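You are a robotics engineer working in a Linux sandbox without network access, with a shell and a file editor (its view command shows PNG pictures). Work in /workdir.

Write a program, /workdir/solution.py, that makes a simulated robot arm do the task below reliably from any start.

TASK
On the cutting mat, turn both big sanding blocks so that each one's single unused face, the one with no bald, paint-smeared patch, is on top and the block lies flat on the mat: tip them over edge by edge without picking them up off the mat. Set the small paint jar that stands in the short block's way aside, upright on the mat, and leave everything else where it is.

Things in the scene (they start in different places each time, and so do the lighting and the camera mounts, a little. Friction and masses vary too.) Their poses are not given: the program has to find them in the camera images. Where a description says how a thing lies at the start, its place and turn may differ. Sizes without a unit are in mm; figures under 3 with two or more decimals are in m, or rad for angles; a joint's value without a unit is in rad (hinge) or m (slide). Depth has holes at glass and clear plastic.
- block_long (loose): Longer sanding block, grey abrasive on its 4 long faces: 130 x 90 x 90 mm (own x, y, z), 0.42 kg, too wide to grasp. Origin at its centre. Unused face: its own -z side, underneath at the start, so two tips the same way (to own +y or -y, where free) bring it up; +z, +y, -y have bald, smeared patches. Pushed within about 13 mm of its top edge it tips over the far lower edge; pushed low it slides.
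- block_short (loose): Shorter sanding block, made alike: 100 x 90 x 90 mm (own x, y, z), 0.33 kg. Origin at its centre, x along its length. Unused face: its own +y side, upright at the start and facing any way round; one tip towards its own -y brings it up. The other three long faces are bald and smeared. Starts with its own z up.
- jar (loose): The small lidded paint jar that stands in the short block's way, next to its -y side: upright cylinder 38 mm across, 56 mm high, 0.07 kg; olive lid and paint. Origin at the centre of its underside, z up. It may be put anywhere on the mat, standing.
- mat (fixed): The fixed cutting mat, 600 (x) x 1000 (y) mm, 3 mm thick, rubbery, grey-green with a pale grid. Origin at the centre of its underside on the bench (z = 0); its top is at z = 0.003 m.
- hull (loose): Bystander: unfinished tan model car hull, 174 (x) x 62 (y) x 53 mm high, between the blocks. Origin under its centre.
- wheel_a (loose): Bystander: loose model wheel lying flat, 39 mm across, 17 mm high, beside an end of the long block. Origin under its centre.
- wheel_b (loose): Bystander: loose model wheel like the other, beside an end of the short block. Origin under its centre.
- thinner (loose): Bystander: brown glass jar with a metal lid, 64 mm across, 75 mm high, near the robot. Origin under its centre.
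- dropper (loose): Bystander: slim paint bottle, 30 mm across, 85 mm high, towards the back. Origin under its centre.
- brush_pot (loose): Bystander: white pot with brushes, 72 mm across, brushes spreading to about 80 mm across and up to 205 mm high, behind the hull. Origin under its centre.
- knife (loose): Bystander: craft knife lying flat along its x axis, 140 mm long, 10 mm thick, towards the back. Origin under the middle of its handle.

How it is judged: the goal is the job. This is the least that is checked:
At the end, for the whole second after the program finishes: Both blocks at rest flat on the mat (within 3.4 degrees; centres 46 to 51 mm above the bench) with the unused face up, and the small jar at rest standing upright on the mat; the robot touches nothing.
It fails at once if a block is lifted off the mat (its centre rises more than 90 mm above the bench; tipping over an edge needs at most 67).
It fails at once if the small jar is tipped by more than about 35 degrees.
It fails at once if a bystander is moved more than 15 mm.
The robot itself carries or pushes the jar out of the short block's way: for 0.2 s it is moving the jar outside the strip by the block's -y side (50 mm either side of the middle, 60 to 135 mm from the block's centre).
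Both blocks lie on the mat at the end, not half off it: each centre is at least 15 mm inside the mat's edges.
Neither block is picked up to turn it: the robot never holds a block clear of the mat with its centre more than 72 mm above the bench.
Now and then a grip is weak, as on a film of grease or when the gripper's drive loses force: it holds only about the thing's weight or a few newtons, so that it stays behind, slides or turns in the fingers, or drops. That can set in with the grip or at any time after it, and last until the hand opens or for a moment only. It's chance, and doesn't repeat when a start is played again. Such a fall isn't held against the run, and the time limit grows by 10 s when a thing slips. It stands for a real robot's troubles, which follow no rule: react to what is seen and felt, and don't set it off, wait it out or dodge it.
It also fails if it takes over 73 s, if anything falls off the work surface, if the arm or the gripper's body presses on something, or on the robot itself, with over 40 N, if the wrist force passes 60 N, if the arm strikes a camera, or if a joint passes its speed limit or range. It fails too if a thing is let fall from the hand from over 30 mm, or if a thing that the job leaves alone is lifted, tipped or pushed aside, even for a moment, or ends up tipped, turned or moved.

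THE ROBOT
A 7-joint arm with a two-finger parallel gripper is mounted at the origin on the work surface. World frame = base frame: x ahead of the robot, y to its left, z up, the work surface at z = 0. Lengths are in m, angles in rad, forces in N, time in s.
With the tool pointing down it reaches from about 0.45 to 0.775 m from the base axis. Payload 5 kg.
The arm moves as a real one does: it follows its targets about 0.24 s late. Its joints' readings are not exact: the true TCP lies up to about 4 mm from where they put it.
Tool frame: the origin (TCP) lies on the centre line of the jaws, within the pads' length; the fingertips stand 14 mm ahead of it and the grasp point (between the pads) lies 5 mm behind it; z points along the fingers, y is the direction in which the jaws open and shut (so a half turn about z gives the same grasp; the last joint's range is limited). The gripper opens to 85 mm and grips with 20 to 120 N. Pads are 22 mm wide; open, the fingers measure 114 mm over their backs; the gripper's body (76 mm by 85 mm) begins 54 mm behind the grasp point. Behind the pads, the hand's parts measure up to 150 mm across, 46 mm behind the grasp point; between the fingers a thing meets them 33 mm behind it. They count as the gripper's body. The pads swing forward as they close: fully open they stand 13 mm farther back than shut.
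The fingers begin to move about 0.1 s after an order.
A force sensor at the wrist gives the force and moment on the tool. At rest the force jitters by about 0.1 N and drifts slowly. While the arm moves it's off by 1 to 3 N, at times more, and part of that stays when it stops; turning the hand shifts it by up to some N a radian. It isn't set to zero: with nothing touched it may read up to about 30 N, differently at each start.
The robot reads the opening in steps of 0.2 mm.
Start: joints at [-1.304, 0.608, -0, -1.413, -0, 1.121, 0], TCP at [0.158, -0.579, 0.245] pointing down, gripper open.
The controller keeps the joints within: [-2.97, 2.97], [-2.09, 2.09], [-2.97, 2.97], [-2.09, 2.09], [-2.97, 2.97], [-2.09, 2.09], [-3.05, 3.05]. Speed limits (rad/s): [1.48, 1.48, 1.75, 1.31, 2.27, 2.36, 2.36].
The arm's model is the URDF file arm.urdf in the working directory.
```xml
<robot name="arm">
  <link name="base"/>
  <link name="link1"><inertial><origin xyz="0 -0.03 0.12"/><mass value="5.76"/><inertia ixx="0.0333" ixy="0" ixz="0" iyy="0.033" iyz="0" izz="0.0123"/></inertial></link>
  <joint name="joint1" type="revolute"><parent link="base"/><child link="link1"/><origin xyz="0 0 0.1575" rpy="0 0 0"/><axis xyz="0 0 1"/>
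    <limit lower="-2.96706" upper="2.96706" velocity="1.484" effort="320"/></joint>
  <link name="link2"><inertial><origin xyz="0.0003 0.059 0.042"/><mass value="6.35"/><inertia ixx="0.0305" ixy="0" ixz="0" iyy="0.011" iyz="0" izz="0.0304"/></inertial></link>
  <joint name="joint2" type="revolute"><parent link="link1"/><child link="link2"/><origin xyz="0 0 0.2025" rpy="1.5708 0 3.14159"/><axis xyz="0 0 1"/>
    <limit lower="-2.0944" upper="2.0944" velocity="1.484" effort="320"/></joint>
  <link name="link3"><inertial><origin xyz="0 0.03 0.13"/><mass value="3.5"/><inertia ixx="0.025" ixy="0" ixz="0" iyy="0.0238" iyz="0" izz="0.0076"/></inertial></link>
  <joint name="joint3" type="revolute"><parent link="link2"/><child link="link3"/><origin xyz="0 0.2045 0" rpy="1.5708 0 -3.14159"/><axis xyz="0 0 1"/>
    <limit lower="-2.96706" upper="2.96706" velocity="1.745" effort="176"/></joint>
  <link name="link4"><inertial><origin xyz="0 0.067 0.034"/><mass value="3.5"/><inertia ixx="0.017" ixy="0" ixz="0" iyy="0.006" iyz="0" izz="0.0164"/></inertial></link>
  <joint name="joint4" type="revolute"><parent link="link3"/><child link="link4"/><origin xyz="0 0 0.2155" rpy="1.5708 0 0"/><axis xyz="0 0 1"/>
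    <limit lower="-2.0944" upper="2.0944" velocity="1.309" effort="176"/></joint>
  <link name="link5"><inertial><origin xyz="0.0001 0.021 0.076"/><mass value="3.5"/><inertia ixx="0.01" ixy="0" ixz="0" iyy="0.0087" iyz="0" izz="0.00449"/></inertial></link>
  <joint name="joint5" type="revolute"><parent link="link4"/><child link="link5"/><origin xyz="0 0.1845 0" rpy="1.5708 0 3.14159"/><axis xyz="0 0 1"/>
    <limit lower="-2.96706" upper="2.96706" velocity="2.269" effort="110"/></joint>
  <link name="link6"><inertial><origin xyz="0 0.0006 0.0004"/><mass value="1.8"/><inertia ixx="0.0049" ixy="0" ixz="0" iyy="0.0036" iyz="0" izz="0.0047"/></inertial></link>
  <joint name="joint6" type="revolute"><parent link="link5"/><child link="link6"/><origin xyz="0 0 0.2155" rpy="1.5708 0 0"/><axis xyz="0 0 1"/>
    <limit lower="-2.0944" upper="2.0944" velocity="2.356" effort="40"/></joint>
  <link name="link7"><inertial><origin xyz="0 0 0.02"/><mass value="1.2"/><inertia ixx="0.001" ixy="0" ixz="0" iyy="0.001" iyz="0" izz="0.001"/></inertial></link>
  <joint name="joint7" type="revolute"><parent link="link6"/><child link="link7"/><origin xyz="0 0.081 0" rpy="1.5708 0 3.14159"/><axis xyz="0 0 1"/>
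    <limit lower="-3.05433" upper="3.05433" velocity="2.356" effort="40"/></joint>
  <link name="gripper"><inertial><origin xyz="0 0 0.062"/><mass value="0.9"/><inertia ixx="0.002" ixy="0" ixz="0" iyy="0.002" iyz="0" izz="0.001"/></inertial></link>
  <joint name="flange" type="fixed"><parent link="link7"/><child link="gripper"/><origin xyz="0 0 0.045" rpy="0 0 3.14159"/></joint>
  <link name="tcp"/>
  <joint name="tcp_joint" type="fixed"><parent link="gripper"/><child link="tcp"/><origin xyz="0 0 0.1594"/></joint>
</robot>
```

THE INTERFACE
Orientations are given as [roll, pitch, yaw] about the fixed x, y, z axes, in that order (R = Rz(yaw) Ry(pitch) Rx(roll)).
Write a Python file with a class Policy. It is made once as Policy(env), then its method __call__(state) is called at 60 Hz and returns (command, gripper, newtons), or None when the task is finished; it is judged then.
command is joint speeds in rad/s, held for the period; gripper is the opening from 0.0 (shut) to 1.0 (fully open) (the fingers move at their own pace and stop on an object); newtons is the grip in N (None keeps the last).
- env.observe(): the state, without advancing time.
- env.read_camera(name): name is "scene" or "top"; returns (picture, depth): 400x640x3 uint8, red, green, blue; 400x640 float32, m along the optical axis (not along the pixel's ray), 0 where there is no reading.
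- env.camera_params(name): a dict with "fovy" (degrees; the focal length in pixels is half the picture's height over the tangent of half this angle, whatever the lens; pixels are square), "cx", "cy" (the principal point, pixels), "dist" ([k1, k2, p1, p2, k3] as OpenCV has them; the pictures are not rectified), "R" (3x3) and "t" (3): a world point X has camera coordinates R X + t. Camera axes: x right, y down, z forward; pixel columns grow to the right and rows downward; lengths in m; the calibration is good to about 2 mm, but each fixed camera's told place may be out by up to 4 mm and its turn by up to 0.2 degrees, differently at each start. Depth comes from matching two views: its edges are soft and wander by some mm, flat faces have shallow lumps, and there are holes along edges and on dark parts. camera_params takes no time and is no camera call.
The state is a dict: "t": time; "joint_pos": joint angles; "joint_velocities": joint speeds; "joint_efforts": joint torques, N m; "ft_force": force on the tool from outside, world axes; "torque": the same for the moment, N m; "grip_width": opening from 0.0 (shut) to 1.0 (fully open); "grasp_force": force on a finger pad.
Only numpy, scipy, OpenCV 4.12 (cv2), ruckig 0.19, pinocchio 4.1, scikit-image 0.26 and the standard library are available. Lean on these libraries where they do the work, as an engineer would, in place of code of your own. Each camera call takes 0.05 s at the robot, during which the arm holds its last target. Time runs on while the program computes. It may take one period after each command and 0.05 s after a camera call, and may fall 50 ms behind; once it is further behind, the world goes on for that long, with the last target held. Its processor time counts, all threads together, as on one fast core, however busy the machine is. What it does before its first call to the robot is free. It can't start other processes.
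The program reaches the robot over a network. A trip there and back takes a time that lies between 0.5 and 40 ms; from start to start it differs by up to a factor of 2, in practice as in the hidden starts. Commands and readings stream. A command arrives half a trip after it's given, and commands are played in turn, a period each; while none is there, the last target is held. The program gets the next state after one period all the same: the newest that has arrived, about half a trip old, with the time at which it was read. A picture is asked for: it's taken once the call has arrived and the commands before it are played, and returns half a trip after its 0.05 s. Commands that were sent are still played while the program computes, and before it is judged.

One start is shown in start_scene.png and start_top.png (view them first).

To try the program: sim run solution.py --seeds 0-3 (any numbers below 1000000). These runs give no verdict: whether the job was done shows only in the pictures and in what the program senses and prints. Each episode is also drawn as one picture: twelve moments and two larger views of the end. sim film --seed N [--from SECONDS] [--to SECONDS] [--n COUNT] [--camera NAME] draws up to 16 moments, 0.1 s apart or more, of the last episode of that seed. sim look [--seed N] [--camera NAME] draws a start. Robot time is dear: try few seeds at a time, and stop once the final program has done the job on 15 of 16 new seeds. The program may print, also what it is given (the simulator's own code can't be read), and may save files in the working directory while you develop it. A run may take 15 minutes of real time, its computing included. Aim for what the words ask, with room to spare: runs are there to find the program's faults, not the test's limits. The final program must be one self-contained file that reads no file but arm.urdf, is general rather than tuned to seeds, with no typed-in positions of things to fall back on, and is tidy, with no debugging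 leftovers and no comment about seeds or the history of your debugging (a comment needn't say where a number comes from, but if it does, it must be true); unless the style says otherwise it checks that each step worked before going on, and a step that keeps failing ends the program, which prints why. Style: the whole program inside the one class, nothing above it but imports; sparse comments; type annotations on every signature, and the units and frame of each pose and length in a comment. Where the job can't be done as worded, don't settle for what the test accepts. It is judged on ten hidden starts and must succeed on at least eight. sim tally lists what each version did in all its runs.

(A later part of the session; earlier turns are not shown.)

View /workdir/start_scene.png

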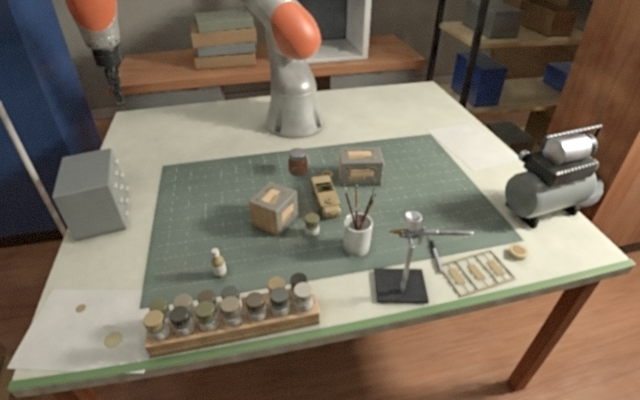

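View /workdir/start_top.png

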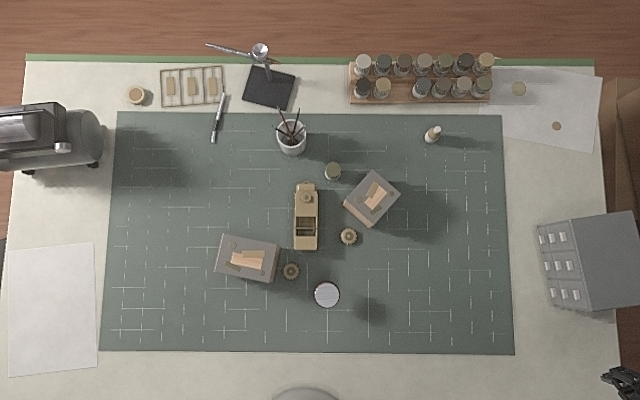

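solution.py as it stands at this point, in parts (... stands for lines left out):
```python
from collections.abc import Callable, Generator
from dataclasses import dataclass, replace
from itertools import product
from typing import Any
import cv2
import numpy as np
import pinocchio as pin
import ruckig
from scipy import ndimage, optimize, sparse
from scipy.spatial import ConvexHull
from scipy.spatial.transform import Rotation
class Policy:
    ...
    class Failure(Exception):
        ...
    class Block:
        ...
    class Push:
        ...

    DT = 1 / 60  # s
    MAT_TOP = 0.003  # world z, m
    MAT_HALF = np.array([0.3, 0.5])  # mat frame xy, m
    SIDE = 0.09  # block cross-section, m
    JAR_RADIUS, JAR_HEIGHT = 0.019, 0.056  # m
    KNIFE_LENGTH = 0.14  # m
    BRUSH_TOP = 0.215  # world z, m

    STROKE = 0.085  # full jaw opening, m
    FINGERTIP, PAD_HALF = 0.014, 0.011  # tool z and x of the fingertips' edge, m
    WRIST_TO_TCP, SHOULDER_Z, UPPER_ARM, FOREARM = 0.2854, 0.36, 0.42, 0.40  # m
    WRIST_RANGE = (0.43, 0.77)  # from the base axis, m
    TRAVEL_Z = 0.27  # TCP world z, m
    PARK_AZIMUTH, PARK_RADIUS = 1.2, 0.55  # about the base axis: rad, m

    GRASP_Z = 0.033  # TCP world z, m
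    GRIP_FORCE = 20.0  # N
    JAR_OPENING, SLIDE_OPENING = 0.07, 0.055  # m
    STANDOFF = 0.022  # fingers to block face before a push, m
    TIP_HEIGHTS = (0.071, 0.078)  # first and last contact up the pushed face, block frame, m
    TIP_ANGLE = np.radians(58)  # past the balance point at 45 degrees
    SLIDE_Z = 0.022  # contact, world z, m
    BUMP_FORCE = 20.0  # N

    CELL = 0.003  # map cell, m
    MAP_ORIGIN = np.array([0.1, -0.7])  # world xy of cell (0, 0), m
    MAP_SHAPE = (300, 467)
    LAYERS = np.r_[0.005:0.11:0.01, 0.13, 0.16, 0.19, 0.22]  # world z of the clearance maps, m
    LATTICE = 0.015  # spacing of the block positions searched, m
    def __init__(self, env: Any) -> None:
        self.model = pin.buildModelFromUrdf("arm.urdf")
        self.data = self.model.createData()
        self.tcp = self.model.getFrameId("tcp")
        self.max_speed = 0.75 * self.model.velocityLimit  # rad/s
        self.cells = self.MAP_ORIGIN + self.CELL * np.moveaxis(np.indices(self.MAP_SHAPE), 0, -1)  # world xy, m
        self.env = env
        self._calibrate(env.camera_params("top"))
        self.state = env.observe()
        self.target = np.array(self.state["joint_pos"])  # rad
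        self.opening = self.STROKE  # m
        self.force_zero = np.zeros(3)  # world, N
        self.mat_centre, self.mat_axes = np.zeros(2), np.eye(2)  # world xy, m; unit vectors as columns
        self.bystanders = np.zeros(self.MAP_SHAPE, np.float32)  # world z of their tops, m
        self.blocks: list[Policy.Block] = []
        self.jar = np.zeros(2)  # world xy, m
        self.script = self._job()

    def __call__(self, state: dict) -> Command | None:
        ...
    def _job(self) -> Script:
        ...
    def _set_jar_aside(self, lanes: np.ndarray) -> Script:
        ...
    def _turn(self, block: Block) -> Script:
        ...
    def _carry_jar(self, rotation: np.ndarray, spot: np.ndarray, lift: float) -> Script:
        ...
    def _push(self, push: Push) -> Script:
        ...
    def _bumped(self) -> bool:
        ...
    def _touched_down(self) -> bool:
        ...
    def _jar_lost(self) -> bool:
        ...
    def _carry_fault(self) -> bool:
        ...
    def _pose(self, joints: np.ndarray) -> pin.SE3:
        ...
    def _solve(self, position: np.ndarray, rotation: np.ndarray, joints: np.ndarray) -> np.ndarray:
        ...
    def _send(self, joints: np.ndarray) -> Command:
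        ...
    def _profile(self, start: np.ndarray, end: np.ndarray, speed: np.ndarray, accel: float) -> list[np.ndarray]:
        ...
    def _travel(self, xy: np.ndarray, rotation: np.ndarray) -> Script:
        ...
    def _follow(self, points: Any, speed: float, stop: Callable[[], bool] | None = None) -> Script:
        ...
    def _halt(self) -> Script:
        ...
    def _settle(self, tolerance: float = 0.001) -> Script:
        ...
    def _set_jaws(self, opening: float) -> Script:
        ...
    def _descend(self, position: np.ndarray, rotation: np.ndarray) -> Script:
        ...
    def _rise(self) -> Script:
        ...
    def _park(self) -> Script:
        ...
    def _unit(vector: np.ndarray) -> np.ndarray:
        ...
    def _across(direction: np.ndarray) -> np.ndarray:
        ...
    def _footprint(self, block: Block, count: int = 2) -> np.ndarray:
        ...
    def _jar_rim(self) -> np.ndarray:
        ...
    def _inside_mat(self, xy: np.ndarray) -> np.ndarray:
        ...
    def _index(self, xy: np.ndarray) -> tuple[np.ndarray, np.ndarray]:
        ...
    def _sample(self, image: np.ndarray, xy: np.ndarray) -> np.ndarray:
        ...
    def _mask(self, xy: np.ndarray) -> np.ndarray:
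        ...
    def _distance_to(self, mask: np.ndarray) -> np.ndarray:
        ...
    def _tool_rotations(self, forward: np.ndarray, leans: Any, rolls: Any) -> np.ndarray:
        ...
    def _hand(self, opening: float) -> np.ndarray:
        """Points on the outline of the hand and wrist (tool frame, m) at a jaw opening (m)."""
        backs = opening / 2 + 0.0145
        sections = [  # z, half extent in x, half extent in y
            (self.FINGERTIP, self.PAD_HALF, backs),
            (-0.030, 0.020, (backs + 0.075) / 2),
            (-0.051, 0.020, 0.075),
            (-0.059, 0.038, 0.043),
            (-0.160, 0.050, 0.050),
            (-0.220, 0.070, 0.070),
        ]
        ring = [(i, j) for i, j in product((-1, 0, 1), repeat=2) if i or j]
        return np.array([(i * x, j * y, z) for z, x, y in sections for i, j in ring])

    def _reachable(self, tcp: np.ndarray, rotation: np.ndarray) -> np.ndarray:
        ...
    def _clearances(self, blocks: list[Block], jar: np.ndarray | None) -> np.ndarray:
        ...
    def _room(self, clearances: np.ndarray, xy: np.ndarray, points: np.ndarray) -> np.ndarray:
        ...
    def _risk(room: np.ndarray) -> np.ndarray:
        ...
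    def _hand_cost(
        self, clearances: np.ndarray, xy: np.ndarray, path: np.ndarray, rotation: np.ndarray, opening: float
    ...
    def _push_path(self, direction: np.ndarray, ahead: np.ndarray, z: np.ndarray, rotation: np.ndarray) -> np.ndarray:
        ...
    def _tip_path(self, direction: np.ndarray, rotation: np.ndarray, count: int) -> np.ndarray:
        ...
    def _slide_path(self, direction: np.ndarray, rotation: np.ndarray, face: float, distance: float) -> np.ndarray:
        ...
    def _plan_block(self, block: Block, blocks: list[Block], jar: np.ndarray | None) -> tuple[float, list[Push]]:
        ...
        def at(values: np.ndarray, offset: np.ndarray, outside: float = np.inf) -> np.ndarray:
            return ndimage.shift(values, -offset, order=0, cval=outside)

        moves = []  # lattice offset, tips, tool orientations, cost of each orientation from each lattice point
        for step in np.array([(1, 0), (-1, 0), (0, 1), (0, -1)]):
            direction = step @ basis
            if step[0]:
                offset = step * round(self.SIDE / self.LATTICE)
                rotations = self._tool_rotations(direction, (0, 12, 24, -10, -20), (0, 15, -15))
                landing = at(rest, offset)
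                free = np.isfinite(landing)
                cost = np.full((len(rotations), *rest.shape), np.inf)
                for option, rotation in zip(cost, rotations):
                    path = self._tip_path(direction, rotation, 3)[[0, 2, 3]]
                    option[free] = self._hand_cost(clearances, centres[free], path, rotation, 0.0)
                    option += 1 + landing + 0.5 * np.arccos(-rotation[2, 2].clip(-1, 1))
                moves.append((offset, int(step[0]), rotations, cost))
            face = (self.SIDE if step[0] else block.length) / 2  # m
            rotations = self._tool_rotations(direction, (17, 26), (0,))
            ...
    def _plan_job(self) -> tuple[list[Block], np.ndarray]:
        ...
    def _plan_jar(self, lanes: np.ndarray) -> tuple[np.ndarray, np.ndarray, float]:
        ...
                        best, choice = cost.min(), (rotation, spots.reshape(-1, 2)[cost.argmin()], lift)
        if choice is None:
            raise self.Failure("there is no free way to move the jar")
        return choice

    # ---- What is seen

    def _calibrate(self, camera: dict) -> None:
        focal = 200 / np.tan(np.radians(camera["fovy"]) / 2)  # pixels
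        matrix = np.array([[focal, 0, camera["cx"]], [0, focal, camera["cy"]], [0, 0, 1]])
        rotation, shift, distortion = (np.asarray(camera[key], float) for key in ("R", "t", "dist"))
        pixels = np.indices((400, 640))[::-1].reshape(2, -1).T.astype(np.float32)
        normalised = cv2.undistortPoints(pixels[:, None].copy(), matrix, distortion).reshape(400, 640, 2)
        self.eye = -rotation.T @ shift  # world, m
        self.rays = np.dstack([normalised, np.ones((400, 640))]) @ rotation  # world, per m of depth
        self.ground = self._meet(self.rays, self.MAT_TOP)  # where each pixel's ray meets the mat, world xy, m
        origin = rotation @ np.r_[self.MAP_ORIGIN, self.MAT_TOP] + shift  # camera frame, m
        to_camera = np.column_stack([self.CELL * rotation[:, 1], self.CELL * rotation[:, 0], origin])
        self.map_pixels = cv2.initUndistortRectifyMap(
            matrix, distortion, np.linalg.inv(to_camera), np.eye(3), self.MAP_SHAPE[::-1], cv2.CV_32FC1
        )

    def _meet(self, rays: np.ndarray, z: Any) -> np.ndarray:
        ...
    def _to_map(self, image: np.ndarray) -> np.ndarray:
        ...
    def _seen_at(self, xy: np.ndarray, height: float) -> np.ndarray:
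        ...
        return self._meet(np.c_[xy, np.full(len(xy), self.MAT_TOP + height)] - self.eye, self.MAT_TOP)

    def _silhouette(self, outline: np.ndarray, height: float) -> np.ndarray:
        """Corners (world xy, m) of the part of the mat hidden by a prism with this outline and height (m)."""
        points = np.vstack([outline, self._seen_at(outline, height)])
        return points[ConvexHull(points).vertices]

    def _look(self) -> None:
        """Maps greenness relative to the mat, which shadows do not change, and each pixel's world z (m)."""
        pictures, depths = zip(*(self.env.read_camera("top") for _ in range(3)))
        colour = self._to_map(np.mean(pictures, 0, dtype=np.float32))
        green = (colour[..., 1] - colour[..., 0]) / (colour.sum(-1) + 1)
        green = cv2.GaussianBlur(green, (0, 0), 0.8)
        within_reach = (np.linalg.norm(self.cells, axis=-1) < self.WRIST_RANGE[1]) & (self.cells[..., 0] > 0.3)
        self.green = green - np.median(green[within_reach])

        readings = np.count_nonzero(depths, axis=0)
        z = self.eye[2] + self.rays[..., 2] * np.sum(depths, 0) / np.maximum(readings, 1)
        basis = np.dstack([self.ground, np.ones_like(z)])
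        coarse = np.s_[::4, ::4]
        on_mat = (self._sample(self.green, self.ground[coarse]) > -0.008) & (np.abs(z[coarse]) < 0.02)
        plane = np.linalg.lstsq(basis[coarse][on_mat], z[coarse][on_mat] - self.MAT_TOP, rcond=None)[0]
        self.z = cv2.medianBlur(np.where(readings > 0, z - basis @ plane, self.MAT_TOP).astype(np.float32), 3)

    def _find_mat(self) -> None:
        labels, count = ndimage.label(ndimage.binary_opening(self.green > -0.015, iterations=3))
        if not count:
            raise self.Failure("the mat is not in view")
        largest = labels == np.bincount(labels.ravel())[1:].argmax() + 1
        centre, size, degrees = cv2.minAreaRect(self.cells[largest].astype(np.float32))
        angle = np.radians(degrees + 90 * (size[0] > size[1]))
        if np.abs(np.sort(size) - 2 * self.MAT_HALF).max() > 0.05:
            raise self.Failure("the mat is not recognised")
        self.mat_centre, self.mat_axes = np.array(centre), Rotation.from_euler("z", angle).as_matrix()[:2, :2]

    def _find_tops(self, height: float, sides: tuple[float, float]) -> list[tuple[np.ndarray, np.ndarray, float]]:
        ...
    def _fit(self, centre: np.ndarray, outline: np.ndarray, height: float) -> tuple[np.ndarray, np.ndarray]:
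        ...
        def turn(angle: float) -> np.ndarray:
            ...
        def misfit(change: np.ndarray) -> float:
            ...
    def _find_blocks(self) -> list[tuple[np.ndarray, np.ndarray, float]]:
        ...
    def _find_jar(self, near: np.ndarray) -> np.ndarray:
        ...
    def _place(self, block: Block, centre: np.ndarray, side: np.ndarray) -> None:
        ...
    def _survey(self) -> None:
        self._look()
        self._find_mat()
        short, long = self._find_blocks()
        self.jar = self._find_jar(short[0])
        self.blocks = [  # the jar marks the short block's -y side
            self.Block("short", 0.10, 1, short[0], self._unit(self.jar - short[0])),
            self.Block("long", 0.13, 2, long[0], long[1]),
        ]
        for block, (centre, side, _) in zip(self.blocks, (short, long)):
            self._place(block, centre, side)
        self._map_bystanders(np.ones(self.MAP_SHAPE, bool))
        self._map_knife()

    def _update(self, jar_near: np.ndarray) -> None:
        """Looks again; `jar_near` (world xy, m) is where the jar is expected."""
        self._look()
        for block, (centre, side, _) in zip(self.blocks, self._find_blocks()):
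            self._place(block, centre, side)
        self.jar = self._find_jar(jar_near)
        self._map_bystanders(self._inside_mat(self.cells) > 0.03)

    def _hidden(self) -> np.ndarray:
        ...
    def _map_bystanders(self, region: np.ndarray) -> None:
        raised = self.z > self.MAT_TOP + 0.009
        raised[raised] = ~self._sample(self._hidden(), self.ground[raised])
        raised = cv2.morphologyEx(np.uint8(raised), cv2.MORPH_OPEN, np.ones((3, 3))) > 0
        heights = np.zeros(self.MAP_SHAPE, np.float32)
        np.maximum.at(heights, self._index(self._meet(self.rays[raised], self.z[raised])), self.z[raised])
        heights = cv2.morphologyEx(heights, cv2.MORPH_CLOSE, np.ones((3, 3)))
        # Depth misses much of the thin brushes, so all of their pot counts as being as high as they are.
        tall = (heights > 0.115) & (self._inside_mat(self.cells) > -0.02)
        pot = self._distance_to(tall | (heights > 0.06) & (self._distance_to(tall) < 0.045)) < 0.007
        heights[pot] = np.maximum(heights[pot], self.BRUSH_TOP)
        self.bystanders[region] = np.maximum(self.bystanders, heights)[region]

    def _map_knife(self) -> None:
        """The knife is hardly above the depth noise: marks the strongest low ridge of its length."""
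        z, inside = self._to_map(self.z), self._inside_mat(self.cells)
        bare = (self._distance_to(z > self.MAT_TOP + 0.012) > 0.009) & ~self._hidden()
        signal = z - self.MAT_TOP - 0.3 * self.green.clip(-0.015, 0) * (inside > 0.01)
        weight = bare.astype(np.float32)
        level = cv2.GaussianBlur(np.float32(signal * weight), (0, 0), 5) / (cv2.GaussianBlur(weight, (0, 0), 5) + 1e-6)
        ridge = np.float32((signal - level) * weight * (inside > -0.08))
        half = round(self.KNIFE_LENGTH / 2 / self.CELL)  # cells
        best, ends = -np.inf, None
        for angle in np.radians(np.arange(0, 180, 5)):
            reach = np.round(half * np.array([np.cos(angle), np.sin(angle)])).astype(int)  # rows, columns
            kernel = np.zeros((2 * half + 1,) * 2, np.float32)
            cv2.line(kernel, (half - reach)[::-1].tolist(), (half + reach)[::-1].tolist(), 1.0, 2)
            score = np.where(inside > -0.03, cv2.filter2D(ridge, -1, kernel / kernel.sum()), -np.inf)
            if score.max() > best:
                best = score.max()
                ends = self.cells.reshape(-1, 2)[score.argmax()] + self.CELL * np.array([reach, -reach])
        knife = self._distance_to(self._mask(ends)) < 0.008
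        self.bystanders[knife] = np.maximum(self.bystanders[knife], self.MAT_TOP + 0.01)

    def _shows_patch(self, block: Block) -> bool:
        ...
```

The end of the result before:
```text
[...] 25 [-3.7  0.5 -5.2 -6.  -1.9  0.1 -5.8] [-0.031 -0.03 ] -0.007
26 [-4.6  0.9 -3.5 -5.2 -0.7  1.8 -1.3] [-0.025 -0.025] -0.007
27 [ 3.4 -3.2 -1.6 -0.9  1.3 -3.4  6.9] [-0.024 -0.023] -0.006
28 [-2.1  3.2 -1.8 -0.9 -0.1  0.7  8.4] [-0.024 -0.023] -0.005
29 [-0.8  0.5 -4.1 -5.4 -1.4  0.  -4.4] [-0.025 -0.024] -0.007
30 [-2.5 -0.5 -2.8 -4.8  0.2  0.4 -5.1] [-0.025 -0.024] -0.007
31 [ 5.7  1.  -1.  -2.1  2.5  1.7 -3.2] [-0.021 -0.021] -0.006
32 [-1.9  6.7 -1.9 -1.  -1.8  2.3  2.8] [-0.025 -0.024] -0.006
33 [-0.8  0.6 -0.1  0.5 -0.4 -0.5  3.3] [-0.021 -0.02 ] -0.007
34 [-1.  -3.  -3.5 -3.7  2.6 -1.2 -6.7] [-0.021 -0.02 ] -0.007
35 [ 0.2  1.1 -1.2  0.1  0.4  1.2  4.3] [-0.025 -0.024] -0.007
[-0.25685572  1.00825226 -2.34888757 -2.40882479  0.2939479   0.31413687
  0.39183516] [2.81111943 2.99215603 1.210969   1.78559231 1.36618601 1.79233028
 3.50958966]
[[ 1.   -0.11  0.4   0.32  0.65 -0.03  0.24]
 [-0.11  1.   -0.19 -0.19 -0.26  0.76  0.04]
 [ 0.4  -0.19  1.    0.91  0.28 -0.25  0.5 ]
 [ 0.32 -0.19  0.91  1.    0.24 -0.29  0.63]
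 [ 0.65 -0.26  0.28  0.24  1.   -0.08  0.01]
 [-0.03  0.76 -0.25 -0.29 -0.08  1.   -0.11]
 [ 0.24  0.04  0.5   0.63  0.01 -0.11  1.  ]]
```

```bash
cd /workdir; cat > ed.py <<'E'
s=open('solution.py').read()
def rep(a,b):
    global s
    assert s.count(a)==1,(s.count(a),a)
    s=s.replace(a,b)
E
cat > e1.py <<'E'
exec(open('ed.py').read())
rep('''    BRUSH_TOP = 0.215  # world z, m
''','''    BOTTLE_TOP, BRUSH_TOP = 0.088, 0.208  # world z, m
''')
rep("SLIDE_Z = 0.022","SLIDE_Z = 0.04")
rep("(17, 26), (0,))","(15, 25), (0,))")
rep('''        self._calibrate(env.camera_params("top"))
''','''        self._calibrate(np.eye(3))
''')
rep('''    def _calibrate(self, camera: dict) -> None:
''','''    def _calibrate(self, correction: np.ndarray) -> None:
        """Prepares the top camera's rays, turned about the camera by `correction` (world)."""
        camera = self.env.camera_params("top")
''')
rep('''        self.rays = np''','''        rotation = rotation @ correction.T
        self.rays = np''')
rep("origin = rotation @ np.r_[self.MAP_ORIGIN, self.MAT_TOP] + shift ","origin = rotation @ (np.r_[self.MAP_ORIGIN, self.MAT_TOP] - self.eye) ")
rep('''    def _look(self) -> None:
        """Maps greenness relative to the mat, which shadows do not change, and each pixel's world z (m)."""''','''    def _look(self) -> np.ndarray:
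        """Maps greenness relative to the mat, which shadows do not change, and each pixel's world z (m).

        Returns the apparent slope of the mat along world x and y.
        """''')
rep('''astype(np.float32), 3)
''','''astype(np.float32), 3)
        return plane[:2]
''')
rep('''        self._look()
        self._find_mat()''','''        slope = self._look()
        self._calibrate(Rotation.from_rotvec([-slope[1], slope[0], 0]).as_matrix())  # the mat is level
        self._look()
        self._find_mat()''')
rep('''ndimage.label(ndimage.binary_opening(self.green > -0.015, iterations=3))''','''ndimage.label(cv2.morphologyEx(np.uint8(bare), cv2.MORPH_OPEN, np.ones((13, 13))))''')
rep('''    def _find_mat(self) -> None:
''','''    def _find_mat(self) -> None:
        bare = (self.green > -0.012) & (self._to_map(self.z) < self.MAT_TOP + 0.007)
''')
a=s.index("        # Depth misses much"); b=s.index("        self.bystanders[region]")
s=s[:a]+s[b:]
rep('''    def _map_knife(self)''','''    def _map_thin_tops(self) -> None:
        """Depth misses the dropper's nozzle and the brushes: raises them to their known heights."""
        labels, count = ndimage.label((self.bystanders > 0) & (self._inside_mat(self.cells) > -0.005))
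        tops = ndimage.maximum(self.bystanders, labels, np.arange(count + 1))[labels] * (labels > 0)  # world z, m
        self.bystanders[tops > 0.064] = np.maximum(self.bystanders, self.BOTTLE_TOP)[tops > 0.064]
        pot = ndimage.binary_fill_holes(tops > self.BOTTLE_TOP)
        pot = self._distance_to(self._distance_to(~pot) > 0.02) < 0.028
        self.bystanders[pot] = np.maximum(self.bystanders[pot], self.BRUSH_TOP)

    def _map_knife(self)''')
rep('''        self._map_knife()
''','''        self._map_thin_tops()
        self._map_knife()
''')
rep('''        backs = opening / 2 + 0.0145
''','''        backs, knuckles = opening / 2 + 0.0145, 0.067 + 0.008 * opening / self.STROKE
''')
rep("(backs + 0.075) / 2","(backs + knuckles) / 2")
rep("(-0.051, 0.020, 0.075)","(-0.051, 0.020, knuckles)")
open('solution.py','w').write(s)
E
python e1.py; export OMP_NUM_THREADS=1 OPENBLAS_NUM_THREADS=1; python off.py
```

View /workdir/pics/all.png

```text
0 jar 0.110 0.013 r0.43 tilt 20 lift 0.01 patch [1, 1] mat [0.503 0.   ] | short 1.00 T(0) | long 2.00 T(0) T(0) [0.59 0.27 0.1 ]
1 jar 0.115 -0.019 r0.47 tilt 0 lift 0.01 patch [1, 1] mat [0.501 0.   ] | short 1.00 T(0) | long 2.00 T(0) T(0) [0.61 0.28 0.1 ]
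2 jar 0.116 -0.003 r0.53 tilt 0 lift 0.01 patch [1, 1] mat [0.503 0.002] | short 1.00 T(0) | long 2.00 T(0) T(0) [0.66 0.25 0.14]
3 jar 0.107 0.021 r0.54 tilt 20 lift 0.01 patch [1, 1] mat [0.505 0.   ] | short 2.47 S0.015(15) T(15) | long 2.00 T(0) T(0) [0.64 0.52 0.14]
4 jar 0.108 0.024 r0.65 tilt 0 lift 0.01 patch [1, 1] mat [0.499 0.001] | short 2.34 S0.015(15) T(0) | long 2.00 T(0) T(0) [0.64 0.56 0.13]
5 jar 0.121 -0.024 r0.58 tilt 0 lift 0.01 patch [1, 1] mat [0.499 0.003] | short 1.00 T(0) | long 2.34 T(0) T(0) [0.58 0.22 0.1 ]
6 jar 0.115 -0.006 r0.72 tilt 0 lift 0.01 patch [1, 1] mat [0.497 0.   ] | short 1.00 T(0) | long 2.13 T(15) T(0) [0.55 0.19 0.08]
7 jar 0.117 -0.010 r0.66 tilt 0 lift 0.01 patch [1, 1] mat [ 0.502 -0.001] | short 1.00 T(0) | long 2.13 T(0) T(15) [0.58 0.27 0.13]
8 jar 0.112 0.001 r0.46 tilt 0 lift 0.01 patch [1, 1] mat [0.508 0.002] | short 2.00 T(0) | long 2.25 T(15) T(0) [0.65 0.58 0.22]
9 jar 0.106 0.019 r0.68 tilt 0 lift 0.01 patch [1, 1] mat [ 0.502 -0.005] | short 1.00 T(0) | long 10.84 S0.075(15) T(0) S0.090(15) T(0) [0.45 0.42 0.14]
10 jar 0.114 -0.003 r0.52 tilt 0 lift 0.01 patch [1, 1] mat [0.5   0.002] | short 1.00 T(0) | long 2.63 T(15) T(10) [0.63 0.29 0.14]
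12 jar 0.122 0.020 r0.45 tilt 0 lift 0.01 patch [1, 1] mat [ 0.5   -0.001] | short 1.00 T(0) | long 2.00 T(0) T(0) [0.49 0.21 0.08]
13 jar 0.118 0.021 r0.44 tilt 0 lift 0.01 patch [1, 1] mat [0.5   0.002] | short 1.00 T(0) | long 2.00 T(0) T(0) [0.46 0.19 0.08]
14 jar 0.108 0.000 r0.54 tilt 0 lift 0.01 patch [1, 1] mat [0.498 0.005] | short 1.00 T(0) | long 2.00 T(0) T(0) [0.5  0.22 0.13]
15 jar 0.107 0.025 r0.46 tilt 20 lift 0.01 patch [1, 1] mat [0.503 0.   ] | short 1.00 T(0) | long 2.16 T(18) T(0) [0.55 0.26 0.12]
16 jar 0.118 0.008 r0.65 tilt 0 lift 0.01 patch [1, 1] mat [ 0.498 -0.001] | short 1.01 T(0) | long 2.00 T(0) T(0) [0.59 0.26 0.14]
17 jar 0.117 -0.024 r0.59 tilt 0 lift 0.01 patch [1, 1] mat [0.499 0.003] | short 1.00 T(0) | long 2.05 T(0) T(0) [0.64 0.29 0.1 ]
18 jar 0.114 -0.016 r0.66 tilt 0 lift 0.01 patch [1, 1] mat [ 0.5   -0.001] | short 2.39 S0.030(15) T(0) | long 4.12 S0.060(15) T(10) T(0) [0.6  0.51 0.14]
19 FAIL there is no room to turn both blocks
20 FAIL there is no room to turn both blocks
21 jar 0.119 0.010 r0.48 tilt 0 lift 0.01 patch [1, 1] mat [0.504 0.   ] | short 1.00 T(0) | long 3.40 T(0) S0.030(15) T(0) [0.51 0.69 0.18]
22 jar 0.110 0.006 r0.60 tilt 0 lift 0.01 patch [1, 1] mat [ 0.498 -0.004] | short 1.09 T(10) | long 2.10 T(0) T(12) [0.69 0.3  0.16]
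23 jar 0.114 0.003 r0.47 tilt 0 lift 0.01 patch [1, 1] mat [ 0.501 -0.004] | short 1.00 T(0) | long 2.08 T(0) T(0) [0.59 0.31 0.17]
24 jar 0.109 0.012 r0.44 tilt 0 lift 0.01 patch [1, 1] mat [0.499 0.004] | short 1.00 T(0) | long 3.51 S0.030(15) T(15) T(0) [0.71 0.54 0.12]
25 jar 0.108 -0.013 r0.54 tilt 10 lift 0.01 patch [1, 1] mat [0.501 0.   ] | short 1.68 T(25) | long 2.16 T(18) T(0) [0.5  0.16 0.09]
26 jar 0.113 -0.023 r0.65 tilt 10 lift 0.11 patch [1, 1] mat [ 0.498 -0.002] | short 1.03 T(0) | long 2.00 T(0) T(0) [0.43 0.19 0.16]
27 jar 0.116 0.018 r0.48 tilt 0 lift 0.01 patch [1, 1] mat [0.504 0.003] | short 1.00 T(0) | long 2.33 T(25) T(0) [0.51 0.18 0.09]
28 jar 0.116 0.016 r0.47 tilt 0 lift 0.01 patch [1, 1] mat [0.5   0.003] | short 1.00 T(0) | long 2.00 T(0) T(0) [0.55 0.26 0.11]
29 jar 0.108 -0.009 r0.43 tilt 20 lift 0.01 patch [1, 1] mat [0.502 0.001] | short 1.00 T(0) | long 2.00 T(0) T(0) [0.58 0.35 0.11]
30 jar 0.118 0.002 r0.55 tilt 0 lift 0.01 patch [1, 1] mat [ 0.497 -0.002] | short 2.34 S0.015(15) T(0) | long 2.00 T(0) T(0) [0.42 0.49 0.12]
31 jar 0.110 -0.017 r0.54 tilt 0 lift 0.01 patch [1, 1] mat [ 0.504 -0.001] | short 1.00 T(0) | long 2.09 T(10) T(0) [0.57 0.22 0.17]
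32 jar 0.115 -0.005 r0.70 tilt 0 lift 0.01 patch [1, 1] mat [0.503 0.003] | short 1.00 T(0) | long 2.78 T(10) T(0) [0.6  0.21 0.09]
33 jar 0.119 -0.005 r0.55 tilt 0 lift 0.01 patch [1, 1] mat [0.502 0.002] | short 1.00 T(0) | long 2.00 T(0) T(0) [0.58 0.27 0.12]
34 FAIL there is no free way to move the jar
35 jar 0.108 0.019 r0.56 tilt 0 lift 0.01 patch [1, 1] mat [ 0.501 -0.001] | short 1.09 T(10) | long 2.00 T(0) T(0) [0.59 0.23 0.14]
```

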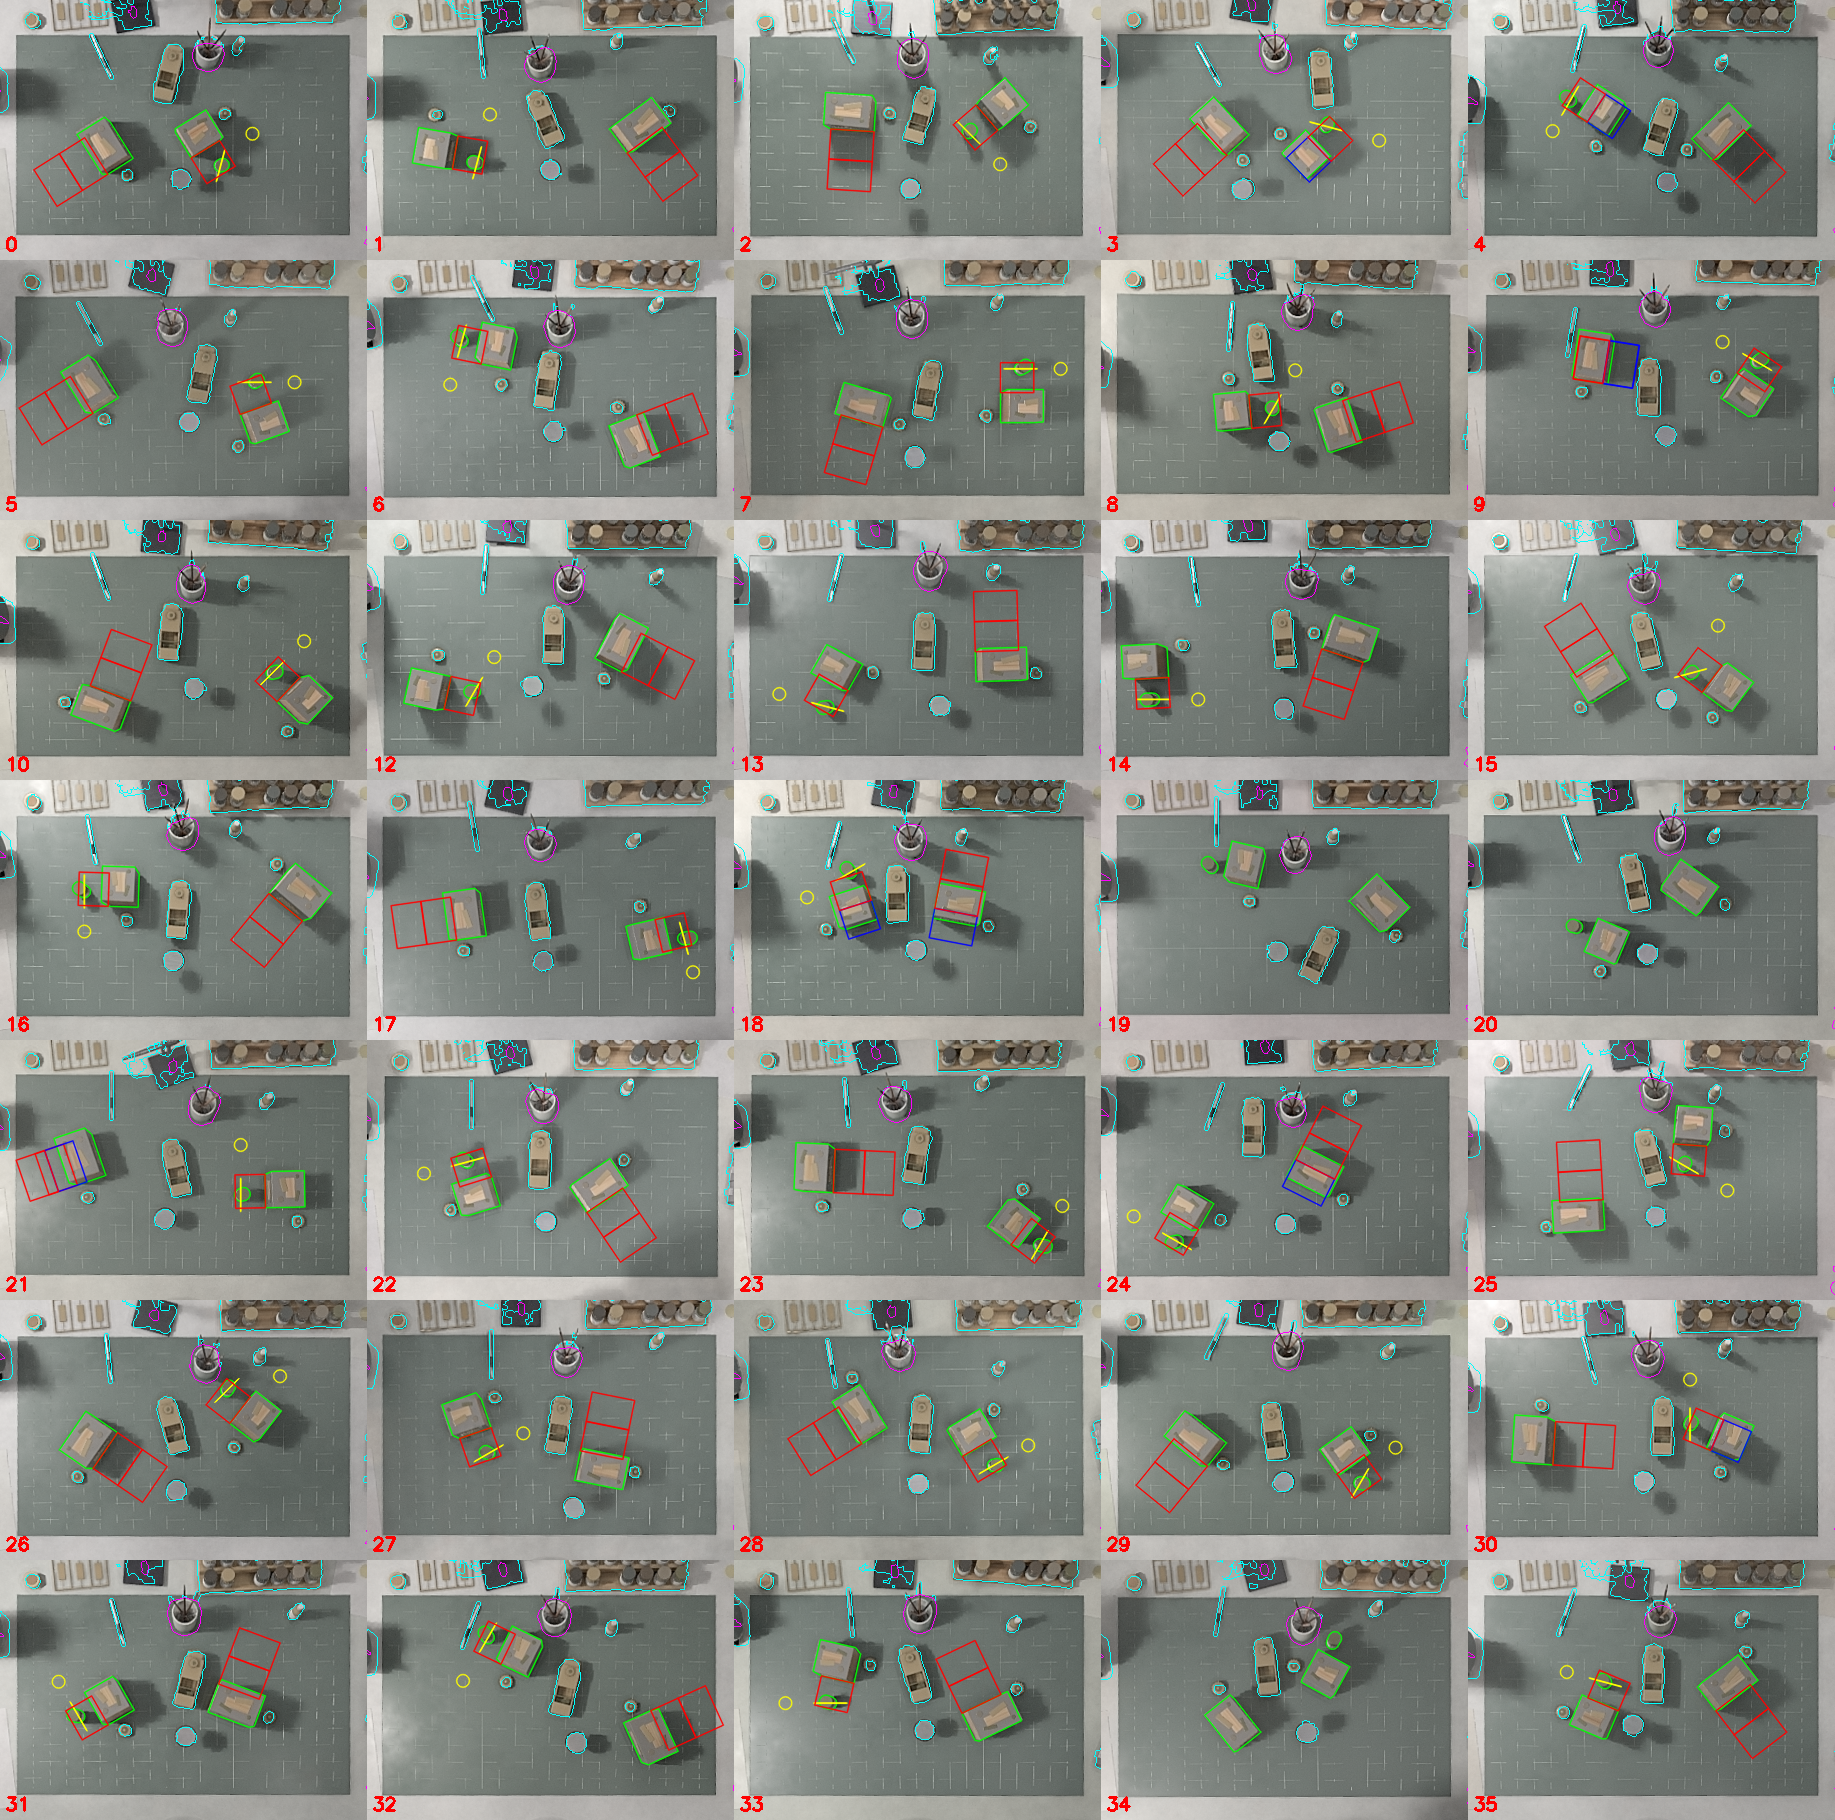

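```bash
cd /workdir; mkdir -p logs; cat > tail.py <<'E'

import pickle
Base=Policy
class Policy(Base):
    def __init__(s,env):
        s.log=[]; s.ev=[]; s.imgs=[]
        super().__init__(env)
    def __call__(s,st):
        r=super().__call__(st)
        s.log.append(np.r_[st['t'],s._pose(np.array(st['joint_pos'])).translation,s._pose(s.target).translation,st['ft_force'],st['grip_width'],st['grasp_force'],st['joint_pos']-s.target])
        if r is None:
            k=int(abs(s.eye[2])*1e9); print('KEY',k)
            pickle.dump((np.array(s.log),s.ev,s.imgs),open(f'logs/n{k}.pkl','wb'))
        return r
    def _push(s,p):
        t=s.state['t']; s.last=p
        yield from super()._push(p)
        s.ev.append(('push',t,s.state['t'],p.start,p.end,p.tips,p.rotation,p.path))
        print(f"{t:.1f} {'tip' if p.tips else 'slide'} {np.linalg.norm(p.end-p.start):.3f} tilt {np.degrees(np.arccos(-p.rotation[2,2].clip(-1,1))):.0f}",end=' ')
    def _carry_jar(s,R,spot,lift):
        t=s.state['t']; s.last=None; s.spot=spot; s.R=R
        r=yield from super()._carry_jar(R,spot,lift)
        s.ev.append(('jar',t,s.state['t'],s.jar,spot,R)); print(f'{t:.1f} jar lift {lift} held {r}',end=' ')
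        return r
    def _update(s,near):
        old=[(b.centre,b.axis) for b in s.blocks]; j=s.jar; by=(s.bystanders>0).sum()
        super()._update(near)
        s.imgs.append((s.green,s.z,s.bystanders.copy()))
        if s.last is None: print('jar err (tool x,y)',((s.jar-s.spot)@s.R[:2,:2]*1000).round(1),'blocks',[(1000*np.linalg.norm(b.centre-o[0])).round(1).item() for b,o in zip(s.blocks,old)])
        else:
            p=s.last; u=s._unit(p.end-p.start)
            for b,o in zip(s.blocks,old):
                if np.allclose(o[0],p.start):
                    e=b.centre-p.end; print(b.name,'err fwd/lat',np.round([1000*e@u,1000*e@s._across(u)],1),'yaw',np.degrees(np.arcsin(b.axis@s._across(o[1]))).round(1),'patch',s._shows_patch(b),'jar',(1000*np.linalg.norm(s.jar-j)).round(1),'newcells',(s.bystanders>0).sum()-by)
E
cat > go.sh <<'E'
cat solution.py tail.py > dev.py; sim run dev.py --seeds $1 | tee run.log | grep -v KEY
python - <<'F'
import re,os
for blk in re.split(r'(?=^seed )',open('run.log').read(),flags=re.M):
    m=re.search(r'seed (\d+):.*?KEY (\d+)',blk,re.S)
    if m: os.rename(f'logs/n{m[2]}.pkl',f'logs/s{m[1]}.pkl')
F
E
bash go.sh 12-13
```

```text
seed 12: ran (38.6 s, 1.21 s of it while the program computed)
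  peaks (forces smoothed over 0.04 s; joint_speed as a share of its limit): {'wrist_N': 6.49, 'joint_speed': 0.75}
  printed:
    0.1 jar lift 0.01 held True jar err (tool x,y) [-0.5  1.6] blocks [0.6, 0.1]
    12.1 tip 0.090 tilt 0 short err fwd/lat [-0.5  2.5] yaw 0.8 patch False jar 0.5 newcells 34
    19.5 tip 0.090 tilt 0 long err fwd/lat [-1.1 -1.3] yaw -0.5 patch True jar 0.2 newcells 69
    28.3 tip 0.090 tilt 0 long err fwd/lat [-1.5  0.9] yaw -0.5 patch False jar 0.1 newcells 28
    Done at 37.3 s: both unused faces are up and the jar stands aside
seed 13: ran (38.69 s, 1.24 s of it while the program computed)
  peaks (forces smoothed over 0.04 s; joint_speed as a share of its limit): {'wrist_N': 8.6, 'joint_speed': 0.75}
  printed:
    0.1 jar lift 0.01 held True jar err (tool x,y) [-0.2  6.4] blocks [0.6, 0.2]
    12.5 tip 0.090 tilt 0 short err fwd/lat [1.1 1.6] yaw 0.7 patch False jar 0.4 newcells 99
    20.4 tip 0.090 tilt 0 long err fwd/lat [ 3.7 -0.8] yaw 0.7 patch True jar 0.1 newcells 52
    29.1 tip 0.090 tilt 0 long err fwd/lat [ 3.5 -2.3] yaw -2.0 patch False jar 0.2 newcells 4
    Done at 37.4 s: both unused faces are up and the jar stands aside
seed 12 drawn, picture: /workdir/pics/film_38_12.png
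seed 13 drawn, picture: /workdir/pics/film_38_13.png
2 run
```

View /workdir/pics/film_38_13.png

```bash
cd /workdir; cat > pl.py <<'E'
import pickle,sys,numpy as np,cv2
rows=[]
for sd in sys.argv[1:]:
    L,ev,_=pickle.load(open(f'logs/s{sd}.pkl','rb'))
    row=[]
    for e in ev:
        m=(L[:,0]>e[1]+1.2)&(L[:,0]<e[2]); l=L[m]; W,H=460,330
        im=np.full((H,W,3),255,np.uint8); x=(l[:,0]-l[0,0])/(l[-1,0]-l[0,0])*W
        d=(e[4]-e[3]); d/=np.linalg.norm(d); F=l[:,7:10]-l[len(l)//4,7:10]
        for v in range(-8,9,2): cv2.line(im,(0,165-v*15),(W,165-v*15),(225,)*3)
        for t in range(int(l[0,0])+1,int(l[-1,0])+1): xx=int(np.interp(t,l[:,0],x)); cv2.line(im,(xx,0),(xx,H),(225,)*3); cv2.putText(im,str(t),(xx,H-3),0,.4,(0,0,0))
        def P(y,c): cv2.polylines(im,[np.c_[x,y].astype(np.int32)],False,c,1,cv2.LINE_AA)
        P(165-15*F[:,:2]@d,(0,0,255)); P(165-15*F[:,2],(255,0,0)); P(165-15*F[:,:2]@[-d[1],d[0]],(0,180,0))
        P(H-l[:,3]*1200,(0,0,0)); P(H-l[:,6]*1200,(150,150,150)); P(250-(l[:,1:3]-e[3])@d*1000,(200,0,200))
        if e[0]=='jar': P(H-l[:,10]*300,(0,150,255)); P(H-l[:,11]*4,(200,200,0)); i=len(l)//2; print(sd,'width',l[i,10]*85,'force',l[i,11],'minwidth',l[:,10].min()*85)
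        cv2.putText(im,f'{sd} {e[0]}',(3,15),0,.5,(0,0,0)); row.append(im)
    row=row[:4]
    while len(row)<4: row.append(im*0)
    rows.append(np.hstack(row)); print(L[-1,12:].round(5))
cv2.imwrite('pics/pl.png',np.vstack(rows))
E
python pl.py 12 13; sim film --seed 13 --from 23 --to 27 --n 16
```

View /workdir/pics/pl.png

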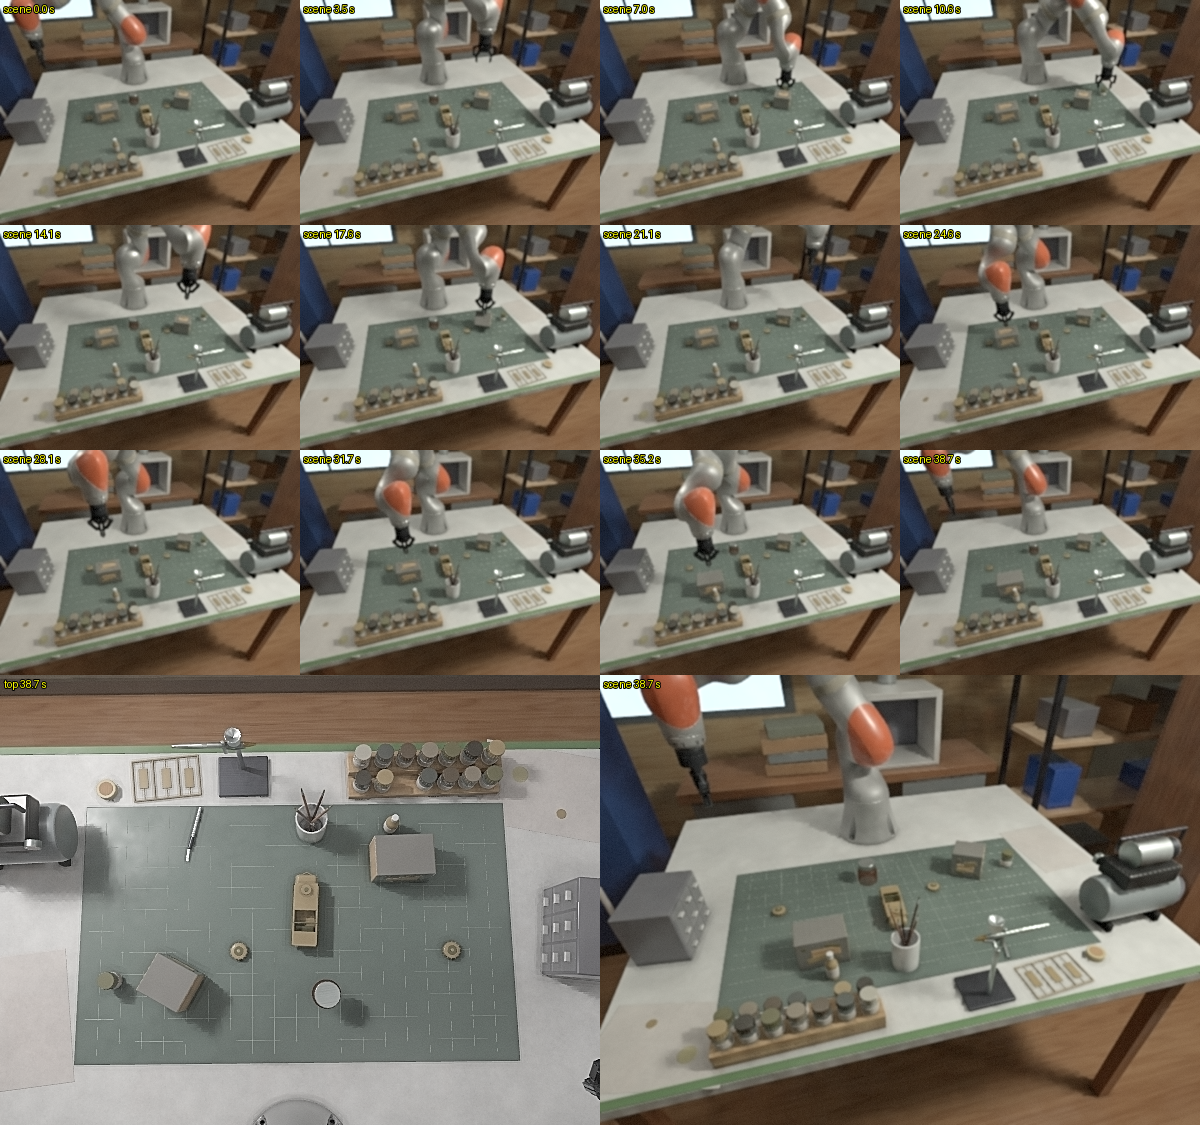

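```text
12 width 37.31241217798595 force 22.050916850566864 minwidth 37.31241217798595
[ 1.80e-03  1.90e-04 -4.00e-05  2.80e-04 -1.00e-05  1.40e-04 -2.89e-03]
13 width 37.31241217798595 force 21.16743564605713 minwidth 37.31241217798595
[ 1.66e-03  7.70e-04 -3.00e-05  1.10e-03  1.00e-05  5.90e-04 -1.15e-03]
picture: /workdir/pics/part_0_13.png
```

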